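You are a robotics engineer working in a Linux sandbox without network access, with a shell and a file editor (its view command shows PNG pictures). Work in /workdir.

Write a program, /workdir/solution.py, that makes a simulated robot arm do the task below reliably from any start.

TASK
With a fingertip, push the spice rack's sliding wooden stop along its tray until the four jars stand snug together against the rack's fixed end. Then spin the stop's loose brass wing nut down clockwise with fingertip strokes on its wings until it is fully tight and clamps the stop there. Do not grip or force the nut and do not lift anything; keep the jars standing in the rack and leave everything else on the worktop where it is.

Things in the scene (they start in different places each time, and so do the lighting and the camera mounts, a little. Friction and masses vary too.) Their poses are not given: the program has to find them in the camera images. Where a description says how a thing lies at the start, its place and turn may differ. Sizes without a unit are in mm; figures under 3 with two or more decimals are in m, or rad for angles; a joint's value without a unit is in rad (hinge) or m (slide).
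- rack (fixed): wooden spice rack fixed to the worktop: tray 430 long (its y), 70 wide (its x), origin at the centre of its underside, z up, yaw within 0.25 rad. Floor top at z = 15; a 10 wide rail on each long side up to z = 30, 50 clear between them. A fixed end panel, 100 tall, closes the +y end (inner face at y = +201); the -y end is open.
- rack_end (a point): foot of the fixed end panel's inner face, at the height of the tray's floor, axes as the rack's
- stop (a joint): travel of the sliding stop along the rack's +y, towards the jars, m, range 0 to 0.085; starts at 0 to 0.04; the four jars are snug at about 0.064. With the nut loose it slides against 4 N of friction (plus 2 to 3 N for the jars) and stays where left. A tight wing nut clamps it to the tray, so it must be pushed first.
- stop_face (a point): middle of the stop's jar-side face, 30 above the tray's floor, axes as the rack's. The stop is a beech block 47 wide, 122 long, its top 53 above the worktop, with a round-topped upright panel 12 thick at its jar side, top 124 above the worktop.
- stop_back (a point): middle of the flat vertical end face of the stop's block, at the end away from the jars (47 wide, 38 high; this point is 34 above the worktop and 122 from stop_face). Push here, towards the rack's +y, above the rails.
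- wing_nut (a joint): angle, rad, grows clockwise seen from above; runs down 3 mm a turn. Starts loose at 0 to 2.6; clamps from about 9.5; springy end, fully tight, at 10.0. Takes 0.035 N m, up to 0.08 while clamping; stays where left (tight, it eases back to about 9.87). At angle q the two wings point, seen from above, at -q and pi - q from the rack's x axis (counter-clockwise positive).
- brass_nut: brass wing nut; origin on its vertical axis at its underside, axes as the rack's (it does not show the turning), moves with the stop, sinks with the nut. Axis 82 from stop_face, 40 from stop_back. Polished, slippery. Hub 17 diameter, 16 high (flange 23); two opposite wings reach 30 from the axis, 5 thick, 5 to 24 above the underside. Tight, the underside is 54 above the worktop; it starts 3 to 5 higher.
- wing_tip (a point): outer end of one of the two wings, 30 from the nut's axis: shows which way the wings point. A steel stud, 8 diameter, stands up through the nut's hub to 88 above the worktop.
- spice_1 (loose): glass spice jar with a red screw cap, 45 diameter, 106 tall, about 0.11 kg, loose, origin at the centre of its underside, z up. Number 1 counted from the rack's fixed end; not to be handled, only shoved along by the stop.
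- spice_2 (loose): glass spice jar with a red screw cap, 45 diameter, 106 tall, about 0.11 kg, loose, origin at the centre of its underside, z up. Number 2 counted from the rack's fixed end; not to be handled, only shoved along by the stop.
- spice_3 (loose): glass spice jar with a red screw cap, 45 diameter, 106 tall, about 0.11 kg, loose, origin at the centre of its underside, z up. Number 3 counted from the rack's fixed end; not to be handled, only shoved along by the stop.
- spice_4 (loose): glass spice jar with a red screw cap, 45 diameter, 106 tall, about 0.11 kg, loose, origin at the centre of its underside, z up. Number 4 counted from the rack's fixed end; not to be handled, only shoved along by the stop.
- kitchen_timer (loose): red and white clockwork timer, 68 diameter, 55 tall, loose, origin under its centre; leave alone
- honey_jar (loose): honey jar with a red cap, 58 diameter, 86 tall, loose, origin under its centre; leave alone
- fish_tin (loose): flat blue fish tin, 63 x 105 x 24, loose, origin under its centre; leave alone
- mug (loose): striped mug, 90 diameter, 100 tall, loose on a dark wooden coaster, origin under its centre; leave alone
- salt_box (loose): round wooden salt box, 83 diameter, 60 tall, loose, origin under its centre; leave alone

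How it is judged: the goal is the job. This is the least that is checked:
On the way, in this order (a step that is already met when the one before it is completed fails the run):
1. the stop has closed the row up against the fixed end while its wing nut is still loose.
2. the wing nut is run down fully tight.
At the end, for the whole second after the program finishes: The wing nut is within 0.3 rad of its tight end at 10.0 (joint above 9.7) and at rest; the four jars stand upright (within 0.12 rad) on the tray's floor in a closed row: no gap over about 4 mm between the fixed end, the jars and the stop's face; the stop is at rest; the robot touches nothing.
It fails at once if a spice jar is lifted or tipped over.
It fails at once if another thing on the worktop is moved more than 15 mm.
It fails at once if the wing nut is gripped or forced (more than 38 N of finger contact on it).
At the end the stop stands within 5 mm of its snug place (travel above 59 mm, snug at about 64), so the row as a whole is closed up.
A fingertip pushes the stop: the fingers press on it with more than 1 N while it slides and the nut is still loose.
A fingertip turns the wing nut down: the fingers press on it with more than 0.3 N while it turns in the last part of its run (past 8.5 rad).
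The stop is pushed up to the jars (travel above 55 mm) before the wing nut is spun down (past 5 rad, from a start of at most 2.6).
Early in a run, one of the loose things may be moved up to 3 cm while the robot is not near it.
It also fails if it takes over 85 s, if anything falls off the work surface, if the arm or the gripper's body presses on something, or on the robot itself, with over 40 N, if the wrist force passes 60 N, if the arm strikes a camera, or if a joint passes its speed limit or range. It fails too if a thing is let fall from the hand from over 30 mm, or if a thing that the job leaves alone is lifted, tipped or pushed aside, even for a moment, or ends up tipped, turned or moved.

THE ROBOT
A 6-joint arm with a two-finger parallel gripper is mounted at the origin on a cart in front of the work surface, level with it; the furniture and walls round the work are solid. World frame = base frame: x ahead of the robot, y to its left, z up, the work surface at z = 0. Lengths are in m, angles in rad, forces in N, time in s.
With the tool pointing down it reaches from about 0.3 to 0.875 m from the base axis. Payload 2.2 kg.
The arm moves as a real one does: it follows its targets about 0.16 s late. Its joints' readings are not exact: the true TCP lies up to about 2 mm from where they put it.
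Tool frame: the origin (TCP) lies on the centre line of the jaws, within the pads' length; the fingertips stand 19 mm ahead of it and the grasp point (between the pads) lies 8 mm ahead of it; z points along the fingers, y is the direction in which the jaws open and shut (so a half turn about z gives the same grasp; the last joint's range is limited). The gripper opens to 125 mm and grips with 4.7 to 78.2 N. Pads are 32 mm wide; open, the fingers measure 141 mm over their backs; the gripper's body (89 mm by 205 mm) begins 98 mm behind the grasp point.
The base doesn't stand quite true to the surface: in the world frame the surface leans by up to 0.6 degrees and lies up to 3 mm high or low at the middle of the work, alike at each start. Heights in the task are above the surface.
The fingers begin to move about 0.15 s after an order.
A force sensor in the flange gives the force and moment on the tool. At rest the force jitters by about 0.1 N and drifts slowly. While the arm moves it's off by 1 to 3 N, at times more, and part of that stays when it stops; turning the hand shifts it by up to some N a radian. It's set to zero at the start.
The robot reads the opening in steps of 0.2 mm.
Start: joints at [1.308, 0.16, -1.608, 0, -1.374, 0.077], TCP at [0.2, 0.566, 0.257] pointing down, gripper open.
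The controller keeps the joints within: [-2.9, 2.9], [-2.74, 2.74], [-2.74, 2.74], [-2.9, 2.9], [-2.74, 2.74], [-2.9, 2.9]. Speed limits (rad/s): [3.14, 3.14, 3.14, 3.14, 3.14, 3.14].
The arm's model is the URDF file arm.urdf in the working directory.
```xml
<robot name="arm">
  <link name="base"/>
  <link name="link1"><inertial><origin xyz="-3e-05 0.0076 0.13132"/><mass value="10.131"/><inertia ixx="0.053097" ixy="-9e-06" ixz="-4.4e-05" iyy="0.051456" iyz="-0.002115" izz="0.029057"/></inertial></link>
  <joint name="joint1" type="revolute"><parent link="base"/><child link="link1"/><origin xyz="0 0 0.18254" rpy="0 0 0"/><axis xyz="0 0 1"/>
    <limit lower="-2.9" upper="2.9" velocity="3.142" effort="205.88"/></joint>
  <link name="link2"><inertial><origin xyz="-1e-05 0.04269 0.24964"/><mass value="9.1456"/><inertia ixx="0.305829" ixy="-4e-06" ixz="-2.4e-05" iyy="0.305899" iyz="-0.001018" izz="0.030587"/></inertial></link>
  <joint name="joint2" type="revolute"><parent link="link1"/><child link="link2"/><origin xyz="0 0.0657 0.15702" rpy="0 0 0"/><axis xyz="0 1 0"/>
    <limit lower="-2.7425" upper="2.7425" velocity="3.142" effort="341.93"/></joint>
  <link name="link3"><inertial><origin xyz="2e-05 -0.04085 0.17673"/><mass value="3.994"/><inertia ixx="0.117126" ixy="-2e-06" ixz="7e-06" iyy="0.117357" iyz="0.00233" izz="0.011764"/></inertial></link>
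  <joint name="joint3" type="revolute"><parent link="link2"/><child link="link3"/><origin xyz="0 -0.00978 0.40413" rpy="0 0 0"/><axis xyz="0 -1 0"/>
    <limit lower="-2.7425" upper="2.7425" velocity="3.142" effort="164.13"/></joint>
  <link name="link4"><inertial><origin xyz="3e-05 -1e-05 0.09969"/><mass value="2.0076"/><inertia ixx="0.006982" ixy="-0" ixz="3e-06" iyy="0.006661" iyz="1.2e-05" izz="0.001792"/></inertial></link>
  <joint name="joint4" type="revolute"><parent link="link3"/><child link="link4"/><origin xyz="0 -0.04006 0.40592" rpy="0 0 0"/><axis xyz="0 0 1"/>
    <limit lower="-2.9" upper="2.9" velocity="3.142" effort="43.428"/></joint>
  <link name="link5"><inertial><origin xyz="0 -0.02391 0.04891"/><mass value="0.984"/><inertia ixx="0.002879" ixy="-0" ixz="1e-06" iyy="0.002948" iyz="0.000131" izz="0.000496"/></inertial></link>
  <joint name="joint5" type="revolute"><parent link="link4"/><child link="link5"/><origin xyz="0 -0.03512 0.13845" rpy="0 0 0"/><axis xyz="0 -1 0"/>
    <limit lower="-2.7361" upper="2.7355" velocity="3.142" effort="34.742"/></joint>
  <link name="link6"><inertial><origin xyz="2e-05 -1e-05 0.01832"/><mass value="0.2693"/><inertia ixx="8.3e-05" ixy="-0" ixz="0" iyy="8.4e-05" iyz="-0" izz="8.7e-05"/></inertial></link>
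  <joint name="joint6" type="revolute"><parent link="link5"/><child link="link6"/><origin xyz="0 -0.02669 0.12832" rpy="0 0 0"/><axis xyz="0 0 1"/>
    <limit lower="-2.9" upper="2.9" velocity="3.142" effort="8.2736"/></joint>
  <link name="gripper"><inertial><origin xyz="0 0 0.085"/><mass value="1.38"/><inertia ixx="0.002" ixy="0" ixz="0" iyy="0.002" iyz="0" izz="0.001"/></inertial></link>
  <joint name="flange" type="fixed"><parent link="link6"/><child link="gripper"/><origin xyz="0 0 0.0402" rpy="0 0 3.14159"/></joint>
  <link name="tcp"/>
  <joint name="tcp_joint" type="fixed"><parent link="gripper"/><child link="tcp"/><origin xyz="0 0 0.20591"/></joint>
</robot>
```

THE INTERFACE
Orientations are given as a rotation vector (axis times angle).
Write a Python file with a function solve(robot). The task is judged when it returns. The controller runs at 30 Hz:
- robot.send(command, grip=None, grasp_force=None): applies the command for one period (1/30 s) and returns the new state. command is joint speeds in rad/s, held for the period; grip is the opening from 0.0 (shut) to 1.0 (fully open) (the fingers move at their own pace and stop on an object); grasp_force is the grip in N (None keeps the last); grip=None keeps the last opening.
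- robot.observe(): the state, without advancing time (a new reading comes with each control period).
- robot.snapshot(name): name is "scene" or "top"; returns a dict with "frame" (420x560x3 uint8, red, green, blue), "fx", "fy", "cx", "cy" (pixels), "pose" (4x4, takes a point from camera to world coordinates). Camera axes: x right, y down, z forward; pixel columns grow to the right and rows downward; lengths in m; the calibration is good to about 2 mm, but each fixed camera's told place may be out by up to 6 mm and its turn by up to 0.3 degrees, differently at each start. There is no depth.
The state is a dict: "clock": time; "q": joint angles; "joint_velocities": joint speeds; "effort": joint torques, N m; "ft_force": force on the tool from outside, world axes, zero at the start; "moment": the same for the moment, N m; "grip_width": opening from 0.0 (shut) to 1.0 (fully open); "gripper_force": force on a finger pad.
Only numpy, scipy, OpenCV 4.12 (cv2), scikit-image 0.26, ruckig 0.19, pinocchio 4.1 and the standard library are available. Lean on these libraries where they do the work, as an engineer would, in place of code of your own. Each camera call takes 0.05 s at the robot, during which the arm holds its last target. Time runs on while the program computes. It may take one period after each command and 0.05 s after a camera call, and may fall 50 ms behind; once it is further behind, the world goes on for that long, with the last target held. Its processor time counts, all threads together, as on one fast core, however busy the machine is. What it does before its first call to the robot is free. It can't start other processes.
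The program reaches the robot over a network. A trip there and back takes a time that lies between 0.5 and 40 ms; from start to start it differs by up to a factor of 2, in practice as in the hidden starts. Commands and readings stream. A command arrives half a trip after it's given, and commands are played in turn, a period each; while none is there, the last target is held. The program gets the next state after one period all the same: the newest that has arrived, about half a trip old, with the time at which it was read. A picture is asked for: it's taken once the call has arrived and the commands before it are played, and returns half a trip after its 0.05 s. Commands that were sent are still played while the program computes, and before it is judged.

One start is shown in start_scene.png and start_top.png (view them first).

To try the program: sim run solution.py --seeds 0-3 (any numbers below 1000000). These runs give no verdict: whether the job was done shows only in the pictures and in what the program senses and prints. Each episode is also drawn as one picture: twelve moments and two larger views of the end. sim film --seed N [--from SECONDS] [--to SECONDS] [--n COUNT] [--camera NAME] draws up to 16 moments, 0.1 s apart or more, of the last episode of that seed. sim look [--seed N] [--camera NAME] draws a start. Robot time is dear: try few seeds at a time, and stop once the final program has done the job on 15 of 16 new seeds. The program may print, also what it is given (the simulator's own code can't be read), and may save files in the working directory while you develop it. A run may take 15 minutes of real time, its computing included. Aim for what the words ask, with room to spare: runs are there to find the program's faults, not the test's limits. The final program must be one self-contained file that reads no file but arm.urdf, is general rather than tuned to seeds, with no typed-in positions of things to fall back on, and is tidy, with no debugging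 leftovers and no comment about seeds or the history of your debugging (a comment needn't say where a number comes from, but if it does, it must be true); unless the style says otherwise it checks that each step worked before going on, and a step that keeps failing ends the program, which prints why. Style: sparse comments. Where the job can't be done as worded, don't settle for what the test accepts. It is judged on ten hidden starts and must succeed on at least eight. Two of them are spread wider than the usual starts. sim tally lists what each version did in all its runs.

View /workdir/start_scene.png

View /workdir/start_top.png

```bash
cd /workdir; ls -la; cat arm.urdf | head -60; sim --help; sim run --help; sim look --help; sim film --help; nproc; python --version
```

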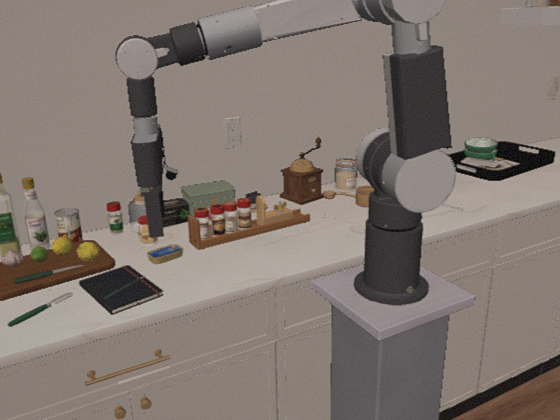

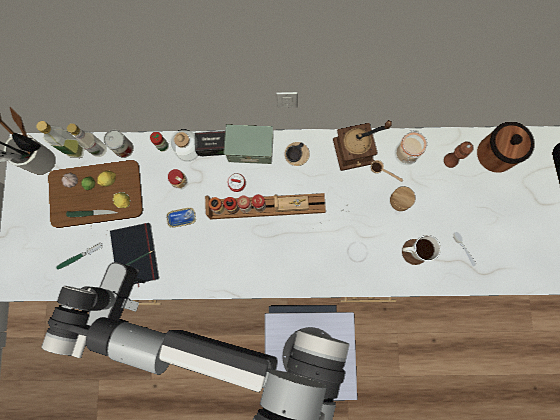

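```text
total 792
drwxr-xr-x  3 agent agent   4096 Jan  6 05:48 .
drwxr-xr-x 23 root  root    4096 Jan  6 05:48 ..
-rw-r--r--  1 agent agent   3061 Jan  1  1970 arm.urdf
drwxr-xr-x  2 agent agent   4096 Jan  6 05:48 pics
-rw-r--r--  1 agent agent 389977 Jan  1  1970 start_scene.png
-rw-r--r--  1 agent agent 397828 Jan  1  1970 start_top.png
<robot name="arm">
  <link name="base"/>
  <link name="link1"><inertial><origin xyz="-3e-05 0.0076 0.13132"/><mass value="10.131"/><inertia ixx="0.053097" ixy="-9e-06" ixz="-4.4e-05" iyy="0.051456" iyz="-0.002115" izz="0.029057"/></inertial></link>
  <joint name="joint1" type="revolute"><parent link="base"/><child link="link1"/><origin xyz="0 0 0.18254" rpy="0 0 0"/><axis xyz="0 0 1"/>
    <limit lower="-2.9" upper="2.9" velocity="3.142" effort="205.88"/></joint>
  <link name="link2"><inertial><origin xyz="-1e-05 0.04269 0.24964"/><mass value="9.1456"/><inertia ixx="0.305829" ixy="-4e-06" ixz="-2.4e-05" iyy="0.305899" iyz="-0.001018" izz="0.030587"/></inertial></link>
  <joint name="joint2" type="revolute"><parent link="link1"/><child link="link2"/><origin xyz="0 0.0657 0.15702" rpy="0 0 0"/><axis xyz="0 1 0"/>
    <limit lower="-2.7425" upper="2.7425" velocity="3.142" effort="341.93"/></joint>
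  <link name="link3"><inertial><origin xyz="2e-05 -0.04085 0.17673"/><mass value="3.994"/><inertia ixx="0.117126" ixy="-2e-06" ixz="7e-06" iyy="0.117357" iyz="0.00233" izz="0.011764"/></inertial></link>
  <joint name="joint3" type="revolute"><parent link="link2"/><child link="link3"/><origin xyz="0 -0.00978 0.40413" rpy="0 0 0"/><axis xyz="0 -1 0"/>
    <limit lower="-2.7425" upper="2.7425" velocity="3.142" effort="164.13"/></joint>
  <link name="link4"><inertial><origin xyz="3e-05 -1e-05 0.09969"/><mass value="2.0076"/><inertia ixx="0.006982" ixy="-0" ixz="3e-06" iyy="0.006661" iyz="1.2e-05" izz="0.001792"/></inertial></link>
  <joint name="joint4" type="revolute"><parent link="link3"/><child link="link4"/><origin xyz="0 -0.04006 0.40592" rpy="0 0 0"/><axis xyz="0 0 1"/>
    <limit lower="-2.9" upper="2.9" velocity="3.142" effort="43.428"/></joint>
  <link name="link5"><inertial><origin xyz="0 -0.02391 0.04891"/><mass value="0.984"/><inertia ixx="0.002879" ixy="-0" ixz="1e-06" iyy="0.002948" iyz="0.000131" izz="0.000496"/></inertial></link>
  <joint name="joint5" type="revolute"><parent link="link4"/><child link="link5"/><origin xyz="0 -0.03512 0.13845" rpy="0 0 0"/><axis xyz="0 -1 0"/>
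    <limit lower="-2.7361" upper="2.7355" velocity="3.142" effort="34.742"/></joint>
  <link name="link6"><inertial><origin xyz="2e-05 -1e-05 0.01832"/><mass value="0.2693"/><inertia ixx="8.3e-05" ixy="-0" ixz="0" iyy="8.4e-05" iyz="-0" izz="8.7e-05"/></inertial></link>
  <joint name="joint6" type="revolute"><parent link="link5"/><child link="link6"/><origin xyz="0 -0.02669 0.12832" rpy="0 0 0"/><axis xyz="0 0 1"/>
    <limit lower="-2.9" upper="2.9" velocity="3.142" effort="8.2736"/></joint>
  <link name="gripper"><inertial><origin xyz="0 0 0.085"/><mass value="1.38"/><inertia ixx="0.002" ixy="0" ixz="0" iyy="0.002" iyz="0" izz="0.001"/></inertial></link>
  <joint name="flange" type="fixed"><parent link="link6"/><child link="gripper"/><origin xyz="0 0 0.0402" rpy="0 0 3.14159"/></joint>
  <link name="tcp"/>
  <joint name="tcp_joint" type="fixed"><parent link="gripper"/><child link="tcp"/><origin xyz="0 0 0.20591"/></joint>
</robot>usage: sim [-h] {run,look,film,tally} ...

positional arguments:
  {run,look,film,tally}

options:
  -h, --help            show this help message and exit
usage: sim run [-h] [--seeds SEEDS] [--film] program

positional arguments:
  program

options:
  -h, --help     show this help message and exit
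  --seeds SEEDS
  --film
usage: sim look [-h] [--seed SEED] [--camera CAMERA]

options:
  -h, --help       show this help message and exit
  --seed SEED
  --camera CAMERA
usage: sim film [-h] [--seed SEED] [--from START] [--to STOP] [--n N]
                [--camera CAMERA]

options:
  -h, --help       show this help message and exit
  --seed SEED
  --from START
  --to STOP
  --n N
  --camera CAMERA
4
Python 3.13.15
```

```bash
cd /workdir; mkdir -p dev data; cat > dev/grab.py <<'E'
import numpy as np, pickle, time, os
def solve(robot):
    s=robot.observe()
    d={'state':s}
    for n in ('top','scene'):
        d[n]=[robot.snapshot(n) for _ in range(3)]
    k=len(os.listdir('/workdir/data'))
    pickle.dump(d,open(f'/workdir/data/g{k}_{os.getpid()}.pkl','wb'))
    print(k,os.getpid(),s)
    for n in ('top','scene'):
        print({a:b for a,b in d[n][0].items() if a!='frame'})
E
time sim run dev/grab.py --seeds 0-1; ls -la data pics; sim tally
```

```bash
cd /workdir; sim look --seed 2; sim look --seed 2 --camera foo; ls pics
```

```text
seed 0: ran (1.61 s)
  peaks (forces smoothed over 0.04 s; joint_speed as a share of its limit): {'wrist_N': 0.82, 'joint_speed': 0.0}
  printed:
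    1 920 {'clock': 0.0, 'q': array([ 1.30770244,  0.16627238, -1.61774908,  0.00227833, -1.37342654,
            0.07669297]), 'joint_velocities': array([-0.00058628,  0.00652261, -0.01112407,  0.0015839 , -0.00364797,
            0.00029759]), 'effort': array([ 2.59912632e-01, -3.96503902e+01,  2.99375342e+01, -1.75037014e+00,
           -1.19288075e-01,  3.55096723e-03]), 'ft_force': array([0., 0., 0.]), 'moment': array([-5.29362701e-05, -7.44830232e-04,  4.50555553e-04]), 'gripper_force': 0.0, 'grip_width': 0.9998400511836213}
    {'fx': 479.2976824071331, 'fy': 479.2976824071331, 'cx': 284.2279861963517, 'cy': 211.52162146016494, 'pose': array([[ 0.00255868, -0.9795792 ,  0.20104238,  0.18149191],
           [-0.99999401, -0.0029749 , -0.00176819,  0.08340468],
           [ 0.00233017, -0.20103665, -0.97958095,  1.75574213],
           [ 0.        ,  0.        ,  0.        ,  1.        ]])}
    {'fx': 544.8106018933968, 'fy': 544.8106018933968, 'cx': 279.9590196981085, 'cy': 206.58890317469837, 'pose': array([[-0.50124019, -0.28003818,  0.81874104, -1.00042305],
           [-0.86478378,  0.19505366, -0.46271274,  0.8899932 ],
           [-0.0301212 , -0.93996419, -0.33994122,  0.68449949],
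           [ 0.        ,  0.        ,  0.        ,  1.        ]])}
seed 1: ran (1.61 s)
  peaks (forces smoothed over 0.04 s; joint_speed as a share of its limit): {'wrist_N': 0.82, 'joint_speed': 0.0}
  printed:
    0 923 {'clock': 0.0, 'q': array([ 1.30770418,  0.16627398, -1.61775152,  0.00227659, -1.37342605,
            0.07669759]), 'joint_velocities': array([-0.00110363,  0.00688731, -0.01101372,  0.00186413, -0.00220833,
            0.00095037]), 'effort': array([ 2.61760027e-01, -3.96615614e+01,  2.99417506e+01, -1.74910499e+00,
           -1.09874159e-01,  8.07658059e-03]), 'ft_force': array([0., 0., 0.]), 'moment': array([0.00863301, 0.00575501, 0.00325301]), 'gripper_force': 0.0, 'grip_width': 0.9998400511836213}
    {'fx': 479.2976824071331, 'fy': 479.2976824071331, 'cx': 284.2279861963517, 'cy': 211.52162146016494, 'pose': array([[-1.90321147e-02, -9.83009315e-01,  1.82566330e-01,
             1.81295971e-01],
           [-9.99818328e-01,  1.85215302e-02, -4.50148938e-03,
             7.27130060e-02],
           [ 1.04359819e-03, -1.82618836e-01, -9.83183234e-01,
             1.75125966e+00],
           [ 0.00000000e+00,  0.00000000e+00,  0.00000000e+00,
             1.00000000e+00]])}
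    {'fx': 544.8106018933968, 'fy': 544.8106018933968, 'cx': 279.9590196981085, 'cy': 206.58890317469837, 'pose': array([[-0.48021678, -0.29345737,  0.82660427, -0.98426881],
           [-0.87711122,  0.16949718, -0.44938471,  0.9083787 ],
           [-0.00823184, -0.94082595, -0.33879015,  0.68726451],
           [ 0.        ,  0.        ,  0.        ,  1.        ]])}
2 run
data:
total 8288
drwxr-xr-x 2 agent agent    4096 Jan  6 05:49 .
drwxr-xr-x 5 agent agent    4096 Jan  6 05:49 ..
-rw-r--r-- 1 agent agent 4235833 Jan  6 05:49 g0_923.pkl
-rw-r--r-- 1 agent agent 4235833 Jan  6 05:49 g1_920.pkl

pics:
total 8
drwxr-xr-x 2 agent agent 4096 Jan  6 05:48 .
drwxr-xr-x 5 agent agent 4096 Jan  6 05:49 ..
version 1, dev/grab.py: 2 runs, on seeds 0-1; peak wrist force 1 N, highest fall 0 mm, largest shift of a thing to be left alone 0 mm
The program as it stands hasn't run.

real	0m11.480s
user	0m0.039s
sys	0m0.012s
```

```text
picture: /workdir/pics/look_1.png
look_1.png
refused: cameras: scene, top
```

```bash
cd /workdir; cat > dev/v.py <<'E'
import pickle,cv2,numpy as np,glob
rows=[]
for f in sorted(glob.glob('data/g*.pkl')):
    d=pickle.load(open(f,'rb'))
    a=np.mean([s['frame'] for s in d['top']],0).astype(np.uint8)[160:250,190:350]
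    b=np.mean([s['frame'] for s in d['scene']],0).astype(np.uint8)[170:260,170:330]
    print(np.std(d['top'][0]['frame'].astype(float)-d['top'][1]['frame']))
    rows.append(np.hstack([cv2.resize(x,None,fx=6,fy=6,interpolation=cv2.INTER_CUBIC) for x in (a,b)]))
cv2.imwrite('pics/v.png',np.vstack(rows)[...,::-1])
E
python dev/v.py; python -c "
import cv2;print(cv2.imread('/workdir/pics/look_1.png').shape)"
```

View /workdir/pics/v.png

View /workdir/pics/look_1.png

```text
3.768016705581968
3.6557990578151607
(420, 560, 3)
```

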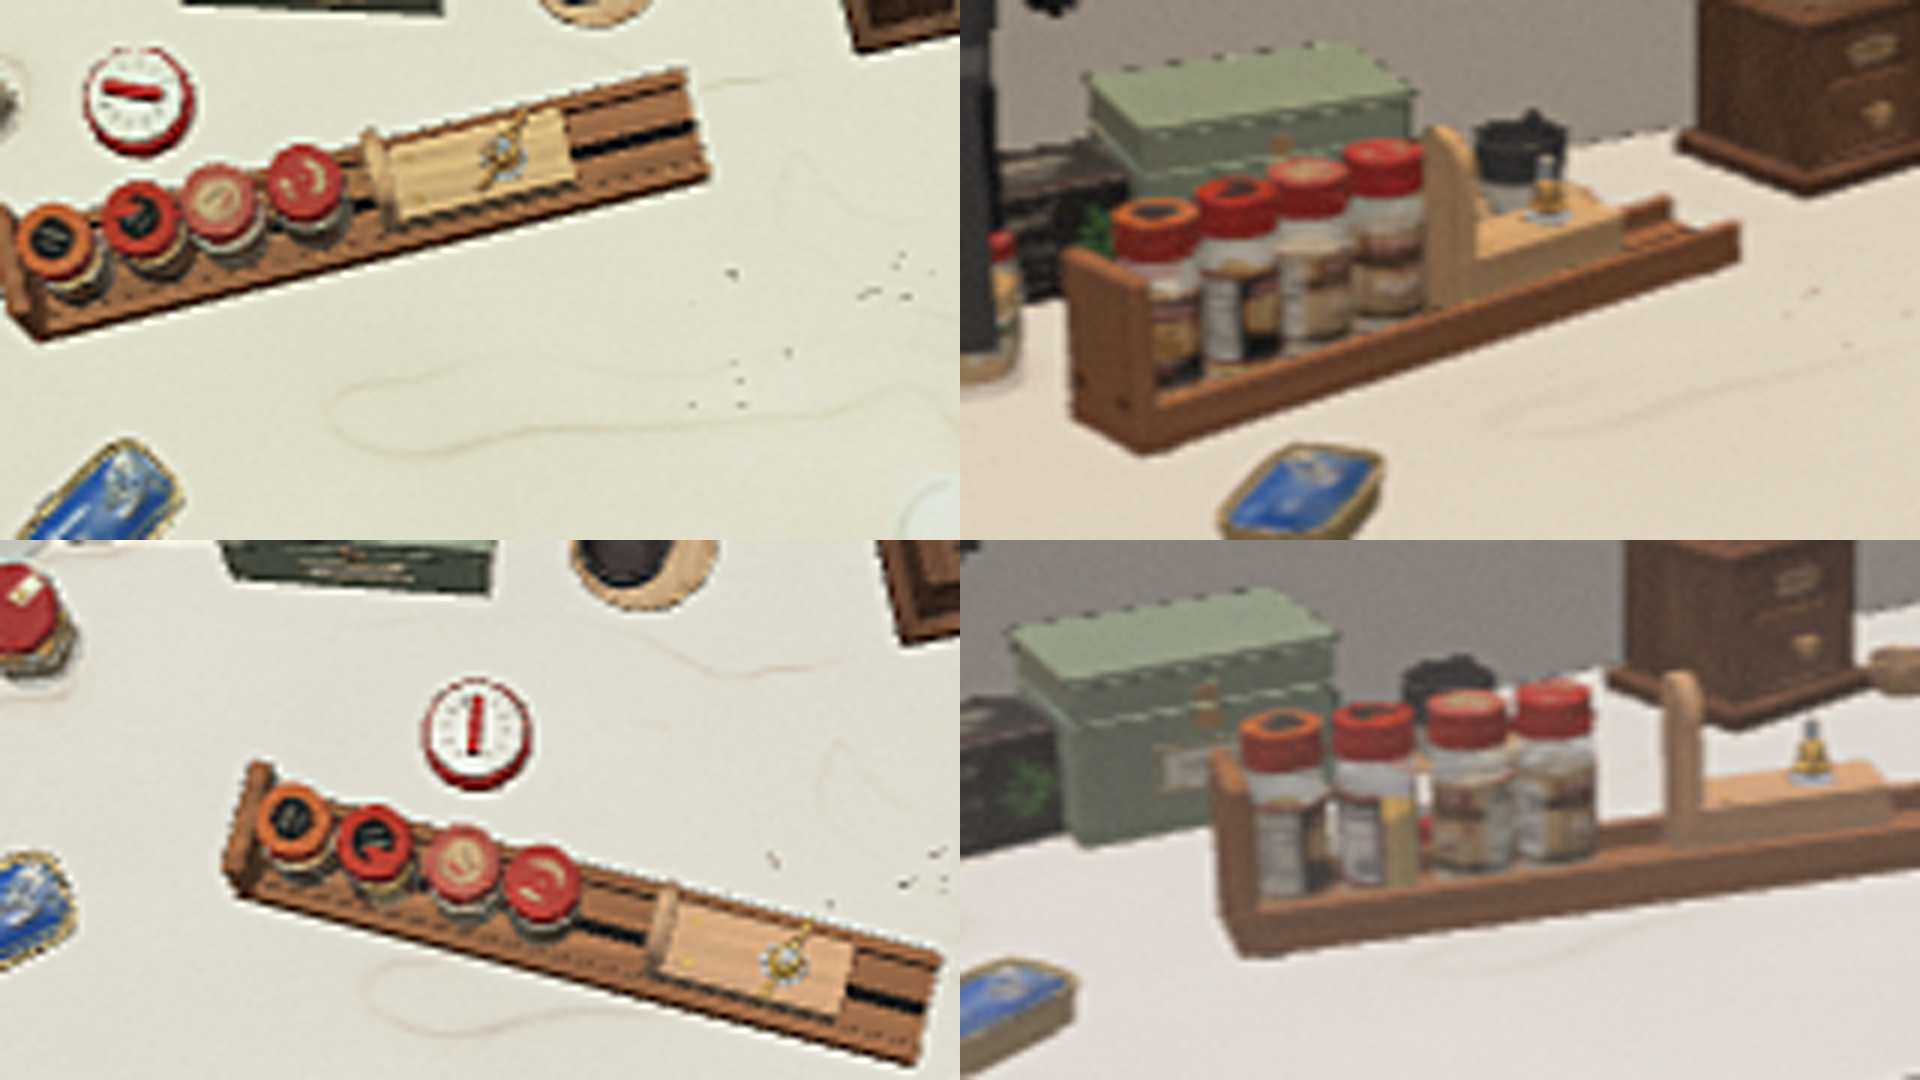

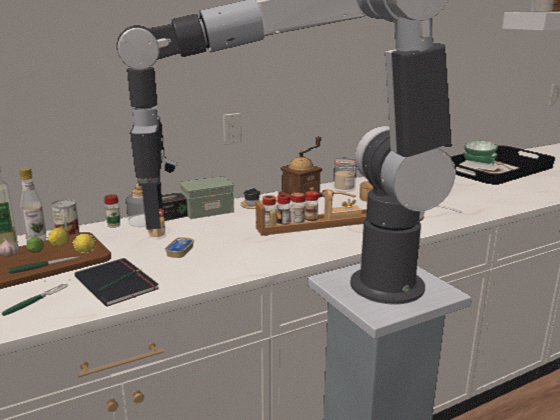

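```bash
cd /workdir; mkdir -p looks; time (for s in $(seq 100 123); do p=$(sim look --seed $s --camera top | awk '{print $2}'); mv $p looks/t$s.png; done); python -c "
import cv2,glob,numpy as np
I=[cv2.resize(cv2.imread(f)[110:300,140:460],None,fx=1.5,fy=1.5) for f in sorted(glob.glob('looks/t*.png'))]
cv2.imwrite('pics/v.png',np.vstack([np.hstack(I[i:i+4]) for i in range(0,24,4)]))"
```

View /workdir/pics/v.png

```text

real	1m37.534s
user	0m1.082s
sys	0m0.313s
```

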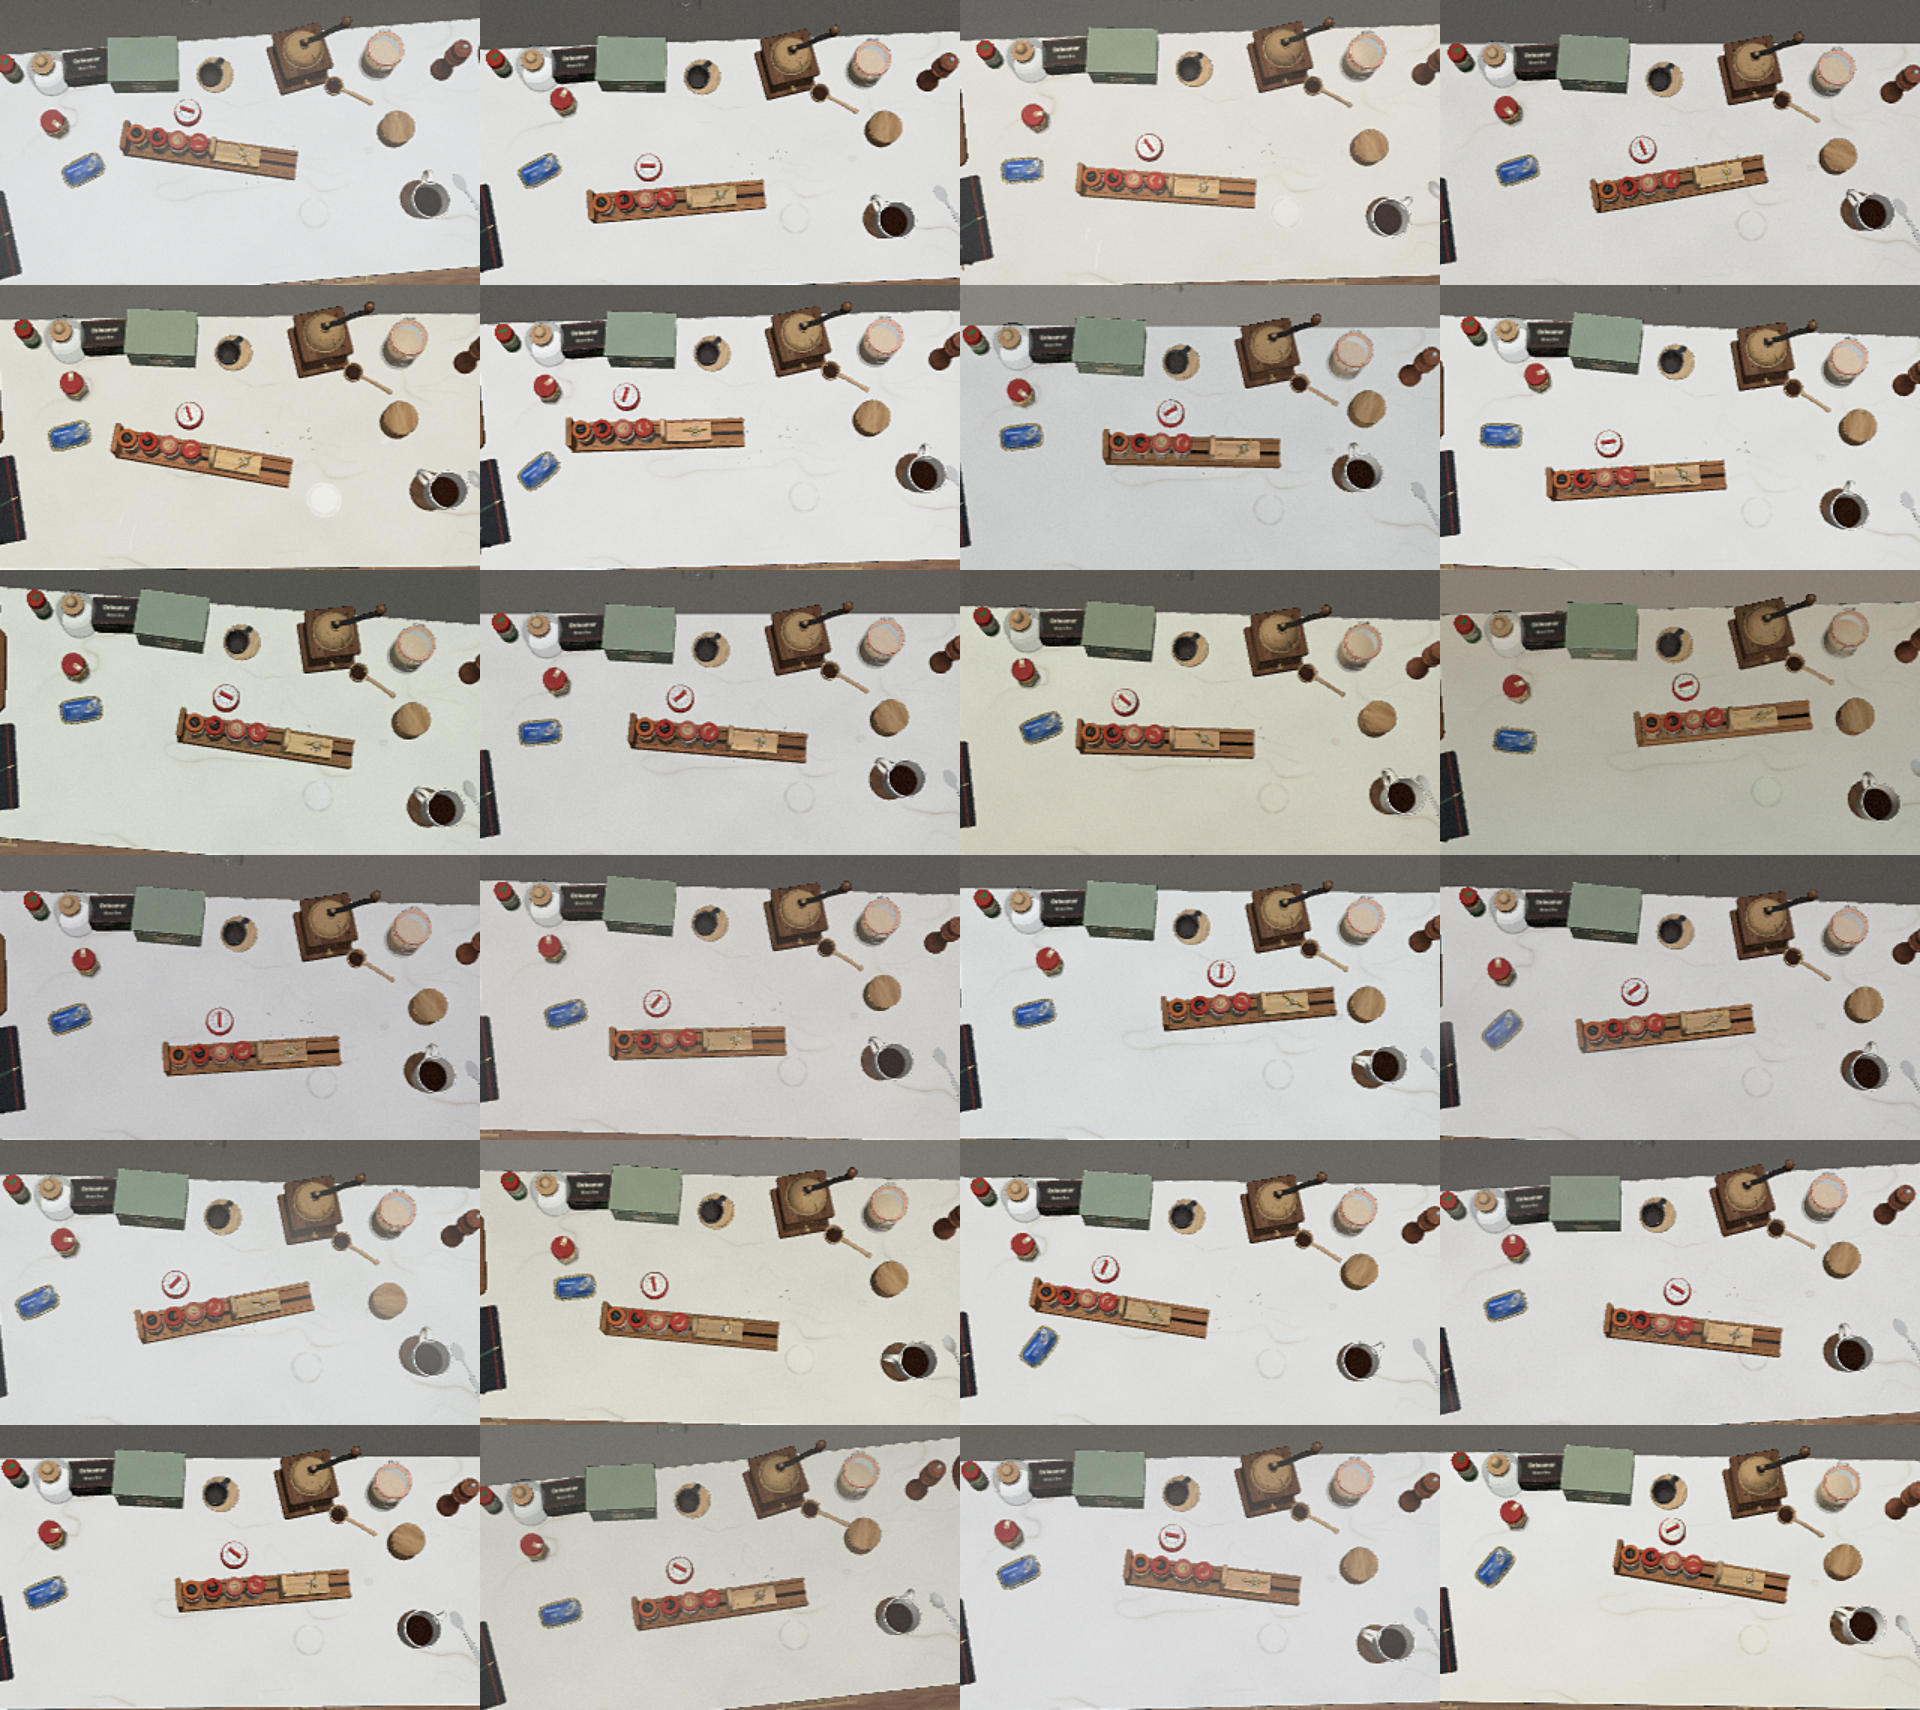

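```bash
cd /workdir; cat > dev/exp1.py <<'E'
import numpy as np, pickle, pinocchio as pin
M=pin.buildModelFromUrdf('arm.urdf');D=M.createData();F=M.getFrameId('tcp')
def fk(q):
    pin.framesForwardKinematics(M,D,q);return D.oMf[F].copy()
def ik(p,R,q):
    q=q.copy()
    for _ in range(20):
        T=fk(q);e=np.r_[p-T.translation,pin.log3(R@T.rotation.T)]
        if abs(e).max()<1e-7:break
        q+=np.linalg.solve(pin.computeFrameJacobian(M,D,q,F,pin.LOCAL_WORLD_ALIGNED),e)
    return q
def down(a): return pin.rpy.rpyToMatrix(np.pi,0,a)
def solve(r):
    s=r.observe();S={'q':s['q'].copy(),'s':s};log=[];pics=[]
    print(fk(s['q']))
    def step(q,tag):
        s=r.send((q-S['q'])*30,grip=0.0,grasp_force=30);S['q']=q;S['s']=s
        log.append(dict(s,tag=tag,qc=q,p=fk(s['q']).translation,pc=fk(q).translation))
    def mj(q1,T,tag):
        q0=S['q']
        for t in np.linspace(0,1,int(T*30)+1)[1:]: step(q0+(q1-q0)*t**3*(10-15*t+6*t*t),tag)
        for _ in range(15):step(q1,tag+'w')
    q=S['q'].copy();q[0]=2.26
    R=fk(q).rotation;a=np.arctan2(R[1,0],R[0,0]);print(a)
    q=ik(np.array([-.48,.58,.42]),down(a),q);q[5]+=0.3
    mj(q,2,'a');pics.append((r.snapshot('scene'),S['s']))
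    q=q.copy();q[5]+=np.pi/2
    mj(q,1.5,'b');pics.append((r.snapshot('scene'),S['s']))
    q=s['q'].copy();q[0]=0;R=fk(q).rotation;print(R)
    R=down(0 if R[0,0]>0 else np.pi)
    p=np.array([.42,-.1,.25]);q=ik(p,R,q);print(q)
    mj(q,3,'c')
    p[2]=.04;mj(ik(p,R,q),1.5,'d')
    for t in np.linspace(0,1,90):
        th=2*np.pi*t*t*(3-2*t)
        step(ik(p+.03*np.array([np.sin(th),np.cos(th)-1,0]),R,S['q']),'circ')
    for _ in range(15):step(S['q'],'cw')
    f0=S['s']['ft_force']
    for i in range(150):
        p[2]-=.008/30;step(ik(p,R,S['q']),'z')
        if S['s']['ft_force'][2]-f0[2]>4:break
    for _ in range(15):step(S['q'],'zw')
    p[2]+=.02;mj(ik(p,R,S['q']),.6,'up')
    pickle.dump((log,pics),open('/workdir/data/exp1.pkl','wb'))
E
sim run dev/exp1.py --seeds 1; cat > dev/v1.py <<'E'
import pickle,cv2,numpy as np
log,pics=pickle.load(open('data/exp1.pkl','rb'))
cv2.imwrite('pics/v.png',cv2.resize(np.hstack([p[0]['frame'][:,130:430] for p in pics]),None,fx=3,fy=3,interpolation=cv2.INTER_CUBIC)[...,::-1])
np.set_printoptions(precision=2,suppress=True,linewidth=200)
for i,l in enumerate(log):
    if i%6==0 or (l['tag'] in('zw',)) or (l['tag']=='z' and log[i+8]['tag']!='z'): print(l['tag'],round(l['clock'],2),l['pc']*1e3,(l['p']-l['pc'])*1e3,l['ft_force'],round(l['grip_width'],3))
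E
python dev/v1.py; python -c "import matplotlib"
```

View /workdir/pics/v.png

```text
seed 1: ran (20.23 s)
  peaks (forces smoothed over 0.04 s; joint_speed as a share of its limit): {'wrist_N': 13.11, 'joint_speed': 0.61}
  printed:
      R =
       0.333674    0.942668 -0.00627964
       0.942553   -0.333731  -0.0147315
     -0.0159826  -0.0010034   -0.999872
      p = 0.197772 0.560825 0.248399
    
    2.1828489648404865
    [[ 0.99689799 -0.07709047 -0.01585769]
     [-0.07706468 -0.9970236   0.00223239]
     [-0.01598258 -0.0010034  -0.99987177]]
    [-1.27111591e-01 -2.62248824e-01 -2.02797375e+00  8.35312436e-14
     -1.37586773e+00 -1.27108938e-01]
seed 1 drawn, picture: /workdir/pics/film_3_1.png
1 run
a 0.03 [197.75 560.84 248.41] [-0.02 -0.27 -0.38] [ 0.09 -0.35 -0.5 ] 1.0
a 0.23 [190.94 566.21 251.04] [ 6.71 -5.27 -2.66] [ 0.69 -1.03 -1.69] 0.895
a 0.43 [159.5  588.71 262.58] [ 27.86 -14.84  -2.51] [ 1.8  -1.01 -0.63] 0.471
a 0.63 [ 92.07 626.41 284.74] [ 55.65 -25.02  -9.31] [ 1.6  -0.01 -2.16] 0.052
a 0.83 [-13.53 663.12 314.75] [ 85.27 -23.09 -15.51] [ 1.6   0.13 -0.52] 0.003
a 1.03 [-145.15  678.69  347.37] [104.13  -5.58 -17.68] [1.28 0.56 1.12] 0.003
a 1.23 [-277.26  664.41  377.04] [101.97  17.29 -15.73] [ 0.88  3.05 -0.58] 0.003
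a 1.43 [-383.48  630.65  399.7 ] [ 79.33  30.37 -10.67] [ 3.09  3.82 -2.05] 0.003
a 1.63 [-449.55  598.29  413.59] [46.74 26.66 -4.12] [-0.7   2.79 -1.12] 0.003
a 1.83 [-476.67  582.11  419.3 ] [16.3  12.5   2.11] [0.28 1.6  0.99] 0.003
aw 2.03 [-480.  580.  420.] [1.28 3.19 7.52] [ 1.55  2.2  -0.5 ] 0.003
aw 2.23 [-480.  580.  420.] [0.89 3.03 9.4 ] [ 1.94  1.98 -1.25] 0.003
aw 2.43 [-480.  580.  420.] [0.47 2.78 9.71] [ 1.38  2.32 -1.03] 0.003
b 2.68 [-480.  580.  420.] [-0.39  2.17  9.86] [ 1.75  2.25 -0.85] 0.003
b 2.88 [-480.  580.  420.] [-0.58  2.03  9.89] [ 1.27  2.21 -0.51] 0.003
b 3.08 [-480.  580.  420.] [-0.6   2.02  9.89] [ 1.26  1.35 -1.25] 0.003
b 3.28 [-480.  580.  420.] [-0.6   2.02  9.89] [ 1.38  1.12 -1.1 ] 0.003
b 3.48 [-480.  580.  420.] [-0.59  2.01  9.89] [ 0.45 -0.03 -1.31] 0.003
b 3.68 [-480.  580.  420.] [-0.59  2.01  9.89] [-1.61 -0.38 -1.94] 0.003
b 3.88 [-480.  580.  420.] [-0.59  2.01  9.89] [-2.39 -0.69 -0.51] 0.003
bw 4.08 [-480.  580.  420.] [-0.59  2.01  9.89] [-2.78 -0.03 -1.09] 0.003
bw 4.28 [-480.  580.  420.] [-0.59  2.01  9.88] [-3.   -0.29 -1.02] 0.003
bw 4.48 [-480.  580.  420.] [-0.59  2.01  9.89] [-3.2  -0.34 -0.92] 0.003
c 4.73 [-478.7   580.82  419.97] [-1.89  1.19  9.91] [-3.19 -0.49 -1.05] 0.003
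c 4.93 [-461.6   591.28  419.59] [-17.2   -8.28  11.5 ] [-4.96 -1.4  -0.56] 0.003
c 5.13 [-411.29  618.38  418.34] [-42.28 -20.45  11.44] [-4.34 -1.47 -0.33] 0.003
c 5.33 [-316.81  656.18  415.45] [-76.39 -27.18  12.53] [-6.46 -1.82 -0.47] 0.003
c 5.53 [-175.65  685.    409.82] [-112.44  -18.     14.76] [-4.71 -0.05  0.3 ] 0.003
c 5.73 [  0.68 678.06 400.18] [-137.93   12.35   18.12] [-5.98  3.07 -0.42] 0.003
c 5.93 [184.4  615.24 385.58] [-140.25   57.17   22.4 ] [-3.72  2.01 -0.7 ] 0.003
c 6.13 [339.97 496.73 365.91] [-114.63   99.62   26.87] [-1.47  3.03 -0.81] 0.003
c 6.33 [441.01 345.32 342.23] [-69.84 122.44  30.47] [-2.24  0.75 -1.93] 0.003
c 6.53 [482.88 193.99 316.81] [-23.5  119.14  32.09] [-1.43  0.35 -0.55] 0.003
c 6.73 [481.18  69.07 292.62] [ 9.25 96.2  31.11] [-3.21 -3.24  0.98] 0.003
c 6.93 [459.4  -18.38 272.63] [23.36 65.81 27.62] [-5.43 -1.02 -0.42] 0.003
c 7.13 [436.95 -70.1  258.89] [22.74 37.57 22.48] [-4.88  0.39  0.32] 0.003
c 7.33 [423.7  -93.94 251.87] [15.07 15.78 17.07] [-4.88 -0.95 -0.31] 0.003
c 7.53 [420.06 -99.9  250.03] [ 8.    2.47 12.22] [-4.58 -0.46 -0.95] 0.003
cw 7.73 [ 420. -100.  250.] [ 5.65 -0.85  9.46] [-3.77  0.26  0.11] 0.003
cw 7.93 [ 420. -100.  250.] [ 5.44 -0.94  8.81] [-3.81 -0.05  0.11] 0.003
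d 8.13 [ 420.01 -100.    249.98] [ 5.17 -1.18  8.33] [-3.72  0.17  0.19] 0.003
d 8.33 [ 421.42 -100.18  243.64] [ 4.09 -1.23 14.  ] [-3.96 -0.1   0.54] 0.003
d 8.53 [ 426.29 -100.8   217.82] [ 2.14 -1.05 29.08] [-5.21  0.1   0.79] 0.003
d 8.73 [ 431.3  -101.44  173.03] [ 2.65 -1.12 42.73] [-3.53 -0.31  0.19] 0.003
d 8.93 [ 431.65 -101.49  120.66] [ 6.97 -1.67 47.81] [-5.02  0.14 -1.27] 0.003
d 9.13 [ 427.04 -100.9    75.54] [10.9  -2.17 41.24] [-4.18  0.19  0.1 ] 0.003
d 9.33 [ 421.93 -100.25   48.32] [11.04 -2.19 26.75] [-4.26 -0.35 -0.68] 0.003
d 9.53 [ 420.04 -100.     40.16] [ 8.87 -1.91 12.43] [-5.03  0.32 -0.92] 0.003
dw 9.73 [ 420. -100.   40.] [ 9.22 -1.96  8.09] [-4.18  0.18  0.29] 0.003
dw 9.93 [ 420. -100.   40.] [ 9.22 -1.96  7.76] [-4.59  0.23 -0.  ] 0.003
circ 10.13 [ 420. -100.   40.] [ 8.82 -1.91  7.37] [-4.46 -0.19  0.13] 0.003
circ 10.33 [ 422.45 -100.1    40.  ] [ 6.15 -1.78  6.98] [-3.96 -0.23  0.04] 0.003
circ 10.53 [ 429.21 -101.45   40.  ] [ 1.9  -0.74  6.29] [-4.76  0.13 -0.82] 0.003
circ 10.73 [ 438.56 -106.43   40.  ] [1.25 2.55 6.97] [-4.62  0.05 -0.55] 0.003
circ 10.93 [ 447.06 -117.05   40.  ] [2.51 6.64 7.12] [-4.49  0.48 -0.2 ] 0.003
circ 11.13 [ 449.88 -132.69   40.  ] [7.31 9.87 7.22] [-4.21  0.55 -0.66] 0.003
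circ 11.33 [ 443.3 -148.9   40. ] [13.96  9.69  7.26] [-3.8   1.17 -0.05] 0.003
circ 11.53 [ 427.84 -158.96   40.  ] [21.67  4.09  7.96] [-3.19 -0.86 -0.18] 0.003
circ 11.73 [ 409.16 -157.97   40.  ] [22.05 -4.09  7.51] [-3.41 -0.73 -0.86] 0.003
circ 11.93 [ 394.91 -146.44   40.  ] [ 18.49 -12.45   7.57] [-3.95 -1.32  0.36] 0.003
circ 12.13 [ 390.   -129.87   40.  ] [ 11.82 -15.83   7.45] [-4.4  -0.41 -0.79] 0.003
circ 12.33 [ 394.1  -114.86   40.  ] [  5.8  -13.82   7.3 ] [-3.95 -0.95 -0.46] 0.003
circ 12.53 [ 403.06 -105.24   40.  ] [ 0.87 -9.02  6.58] [-4.92 -0.08 -0.34] 0.003
circ 12.73 [ 412.17 -101.04   40.  ] [ 1.26 -5.03  6.83] [-4.69 -0.34  0.39] 0.003
circ 12.93 [ 418.28 -100.05   40.  ] [ 3.56 -2.71  6.9 ] [-4.08  0.29 -0.21] 0.003
cw 13.13 [ 420. -100.   40.] [ 7.16 -2.04  7.02] [-4.44 -0.15  0.08] 0.003
cw 13.33 [ 420. -100.   40.] [ 8.29 -1.91  7.1 ] [-4.66  0.13 -0.29] 0.003
cw 13.53 [ 420. -100.   40.] [ 8.51 -1.78  7.19] [-4.57  0.14  0.11] 0.003
z 13.73 [ 420.   -100.     38.93] [ 8.7  -1.77  8.18] [-4.59  0.23 -0.23] 0.003
z 13.93 [ 420.   -100.     37.33] [ 9.01 -1.8   8.58] [-4.68  0.34 -0.66] 0.003
z 14.13 [ 420.   -100.     35.73] [ 9.49 -1.86  8.87] [-4.62  0.18 -0.26] 0.003
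z 14.33 [ 420.   -100.     34.13] [ 9.77 -1.9   9.01] [-4.54 -0.33  0.15] 0.003
z 14.53 [ 420.   -100.     32.53] [ 8.99 -1.79  8.5 ] [-4.46  0.16 -0.37] 0.003
z 14.73 [ 420.   -100.     30.93] [ 8.85 -1.77  8.39] [-4.28  0.17  0.12] 0.003
z 14.93 [ 420.   -100.     29.33] [ 8.82 -1.77  8.34] [-4.77  0.38  0.1 ] 0.003
z 15.13 [ 420.   -100.     27.73] [ 8.83 -1.77  8.31] [-4.41 -0.55  0.37] 0.003
z 15.33 [ 420.   -100.     26.13] [ 8.85 -1.77  8.3 ] [-4.31 -0.25 -0.54] 0.003
z 15.53 [ 420.   -100.     24.53] [ 8.87 -1.78  8.28] [-4.25 -0.04 -0.27] 0.003
z 15.73 [ 420.   -100.     22.93] [ 8.9  -1.78  8.27] [-4.45  0.28 -0.39] 0.003
z 15.93 [ 420.   -100.     21.33] [ 8.92 -1.78  8.26] [-4.83  0.17  0.01] 0.003
z 16.13 [ 420.   -100.     19.73] [ 8.95 -1.78  8.25] [-4.73 -0.38 -0.14] 0.003
z 16.33 [ 420.   -100.     18.13] [ 8.97 -1.79  8.23] [-4.27  0.01  0.15] 0.003
z 16.53 [ 420.   -100.     16.53] [ 9.   -1.79  8.22] [-4.49  0.3  -0.1 ] 0.003
z 16.73 [ 420.   -100.     14.93] [ 9.03 -1.79  8.21] [-4.5  -0.02  0.36] 0.003
z 16.93 [ 420.   -100.     13.33] [ 9.05 -1.79  8.19] [-4.28  0.04 -0.04] 0.003
z 17.1 [ 420. -100.   12.] [ 9.07 -1.8   8.18] [-4.42  0.19  0.02] 0.003
z 17.13 [ 420.   -100.     11.73] [ 9.08 -1.8   8.18] [-4.67  0.24  0.25] 0.003
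z 17.17 [ 420.   -100.     11.47] [ 9.08 -1.8   8.18] [-4.41  0.18  0.25] 0.003
z 17.2 [ 420.  -100.    11.2] [ 9.09 -1.8   8.18] [-4.31  0.41 -0.13] 0.003
z 17.23 [ 420.   -100.     10.93] [ 9.09 -1.8   8.17] [-4.28  0.28  0.15] 0.003
z 17.27 [ 420.   -100.     10.67] [ 9.1  -1.8   8.17] [-4.37 -0.03  0.  ] 0.003
z 17.3 [ 420.  -100.    10.4] [ 9.1  -1.8   8.17] [-4.48  0.04 -0.01] 0.003
z 17.33 [ 420.   -100.     10.13] [ 9.1  -1.81  8.24] [-4.77  0.65  4.28] 0.003
zw 17.37 [ 420.   -100.     10.13] [ 9.13 -1.81  8.26] [-4.94  0.3   3.23] 0.003
zw 17.4 [ 420.   -100.     10.13] [ 9.14 -1.81  8.24] [-5.82  0.63  5.59] 0.003
zw 17.43 [ 420.   -100.     10.13] [ 9.15 -1.81  8.21] [-6.29  1.26  9.4 ] 0.003
zw 17.47 [ 420.   -100.     10.13] [ 9.15 -1.81  8.19] [-6.38  1.53 11.81] 0.003
zw 17.5 [ 420.   -100.     10.13] [ 9.15 -1.81  8.18] [-6.47  1.61 12.77] 0.003
zw 17.53 [ 420.   -100.     10.13] [ 9.15 -1.81  8.18] [-6.57  1.53 13.21] 0.003
zw 17.57 [ 420.   -100.     10.13] [ 9.15 -1.81  8.18] [-6.8   1.59 13.53] 0.003
zw 17.6 [ 420.   -100.     10.13] [ 9.15 -1.81  8.18] [-6.73  1.57 13.43] 0.003
zw 17.63 [ 420.   -100.     10.13] [ 9.15 -1.81  8.18] [-6.82  1.74 13.2 ] 0.003
zw 17.67 [ 420.   -100.     10.13] [ 9.15 -1.81  8.18] [-7.    1.7  13.08] 0.003
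zw 17.7 [ 420.   -100.     10.13] [ 9.15 -1.81  8.18] [-6.84  1.74 12.93] 0.003
zw 17.73 [ 420.   -100.     10.13] [ 9.15 -1.81  8.18] [-6.91  1.64 13.11] 0.003
zw 17.77 [ 420.   -100.     10.13] [ 9.15 -1.81  8.18] [-7.07  1.53 12.99] 0.003
zw 17.8 [ 420.   -100.     10.13] [ 9.15 -1.81  8.18] [-7.19  1.7  12.86] 0.003
zw 17.83 [ 420.   -100.     10.13] [ 9.15 -1.81  8.18] [-7.07  1.78 12.98] 0.003
up 17.93 [ 420.02 -100.     10.84] [ 9.14 -1.81  7.47] [-7.    1.94 12.97] 0.003
up 18.13 [ 420.12 -100.01   20.12] [ 8.86 -1.77 -1.49] [-3.3   0.04 -1.02] 0.003
up 18.33 [ 420.02 -100.     29.42] [ 7.32 -1.56 -1.1 ] [-4.28  0.13 -0.92] 0.003
upw 18.53 [ 420.   -100.     30.13] [ 9.06 -1.8   6.32] [-4.33  0.03 -0.07] 0.003
upw 18.73 [ 420.   -100.     30.13] [ 8.38 -1.71  6.65] [-3.89 -0.49 -0.92] 0.003
upw 18.93 [ 420.   -100.     30.13] [ 8.59 -1.74  6.84] [-4.03 -0.37 -0.6 ] 0.003
Traceback (most recent call last):
  File "<string>", line 1, in <module>
    import matplotlib
ModuleNotFoundError: No module named 'matplotlib'
```

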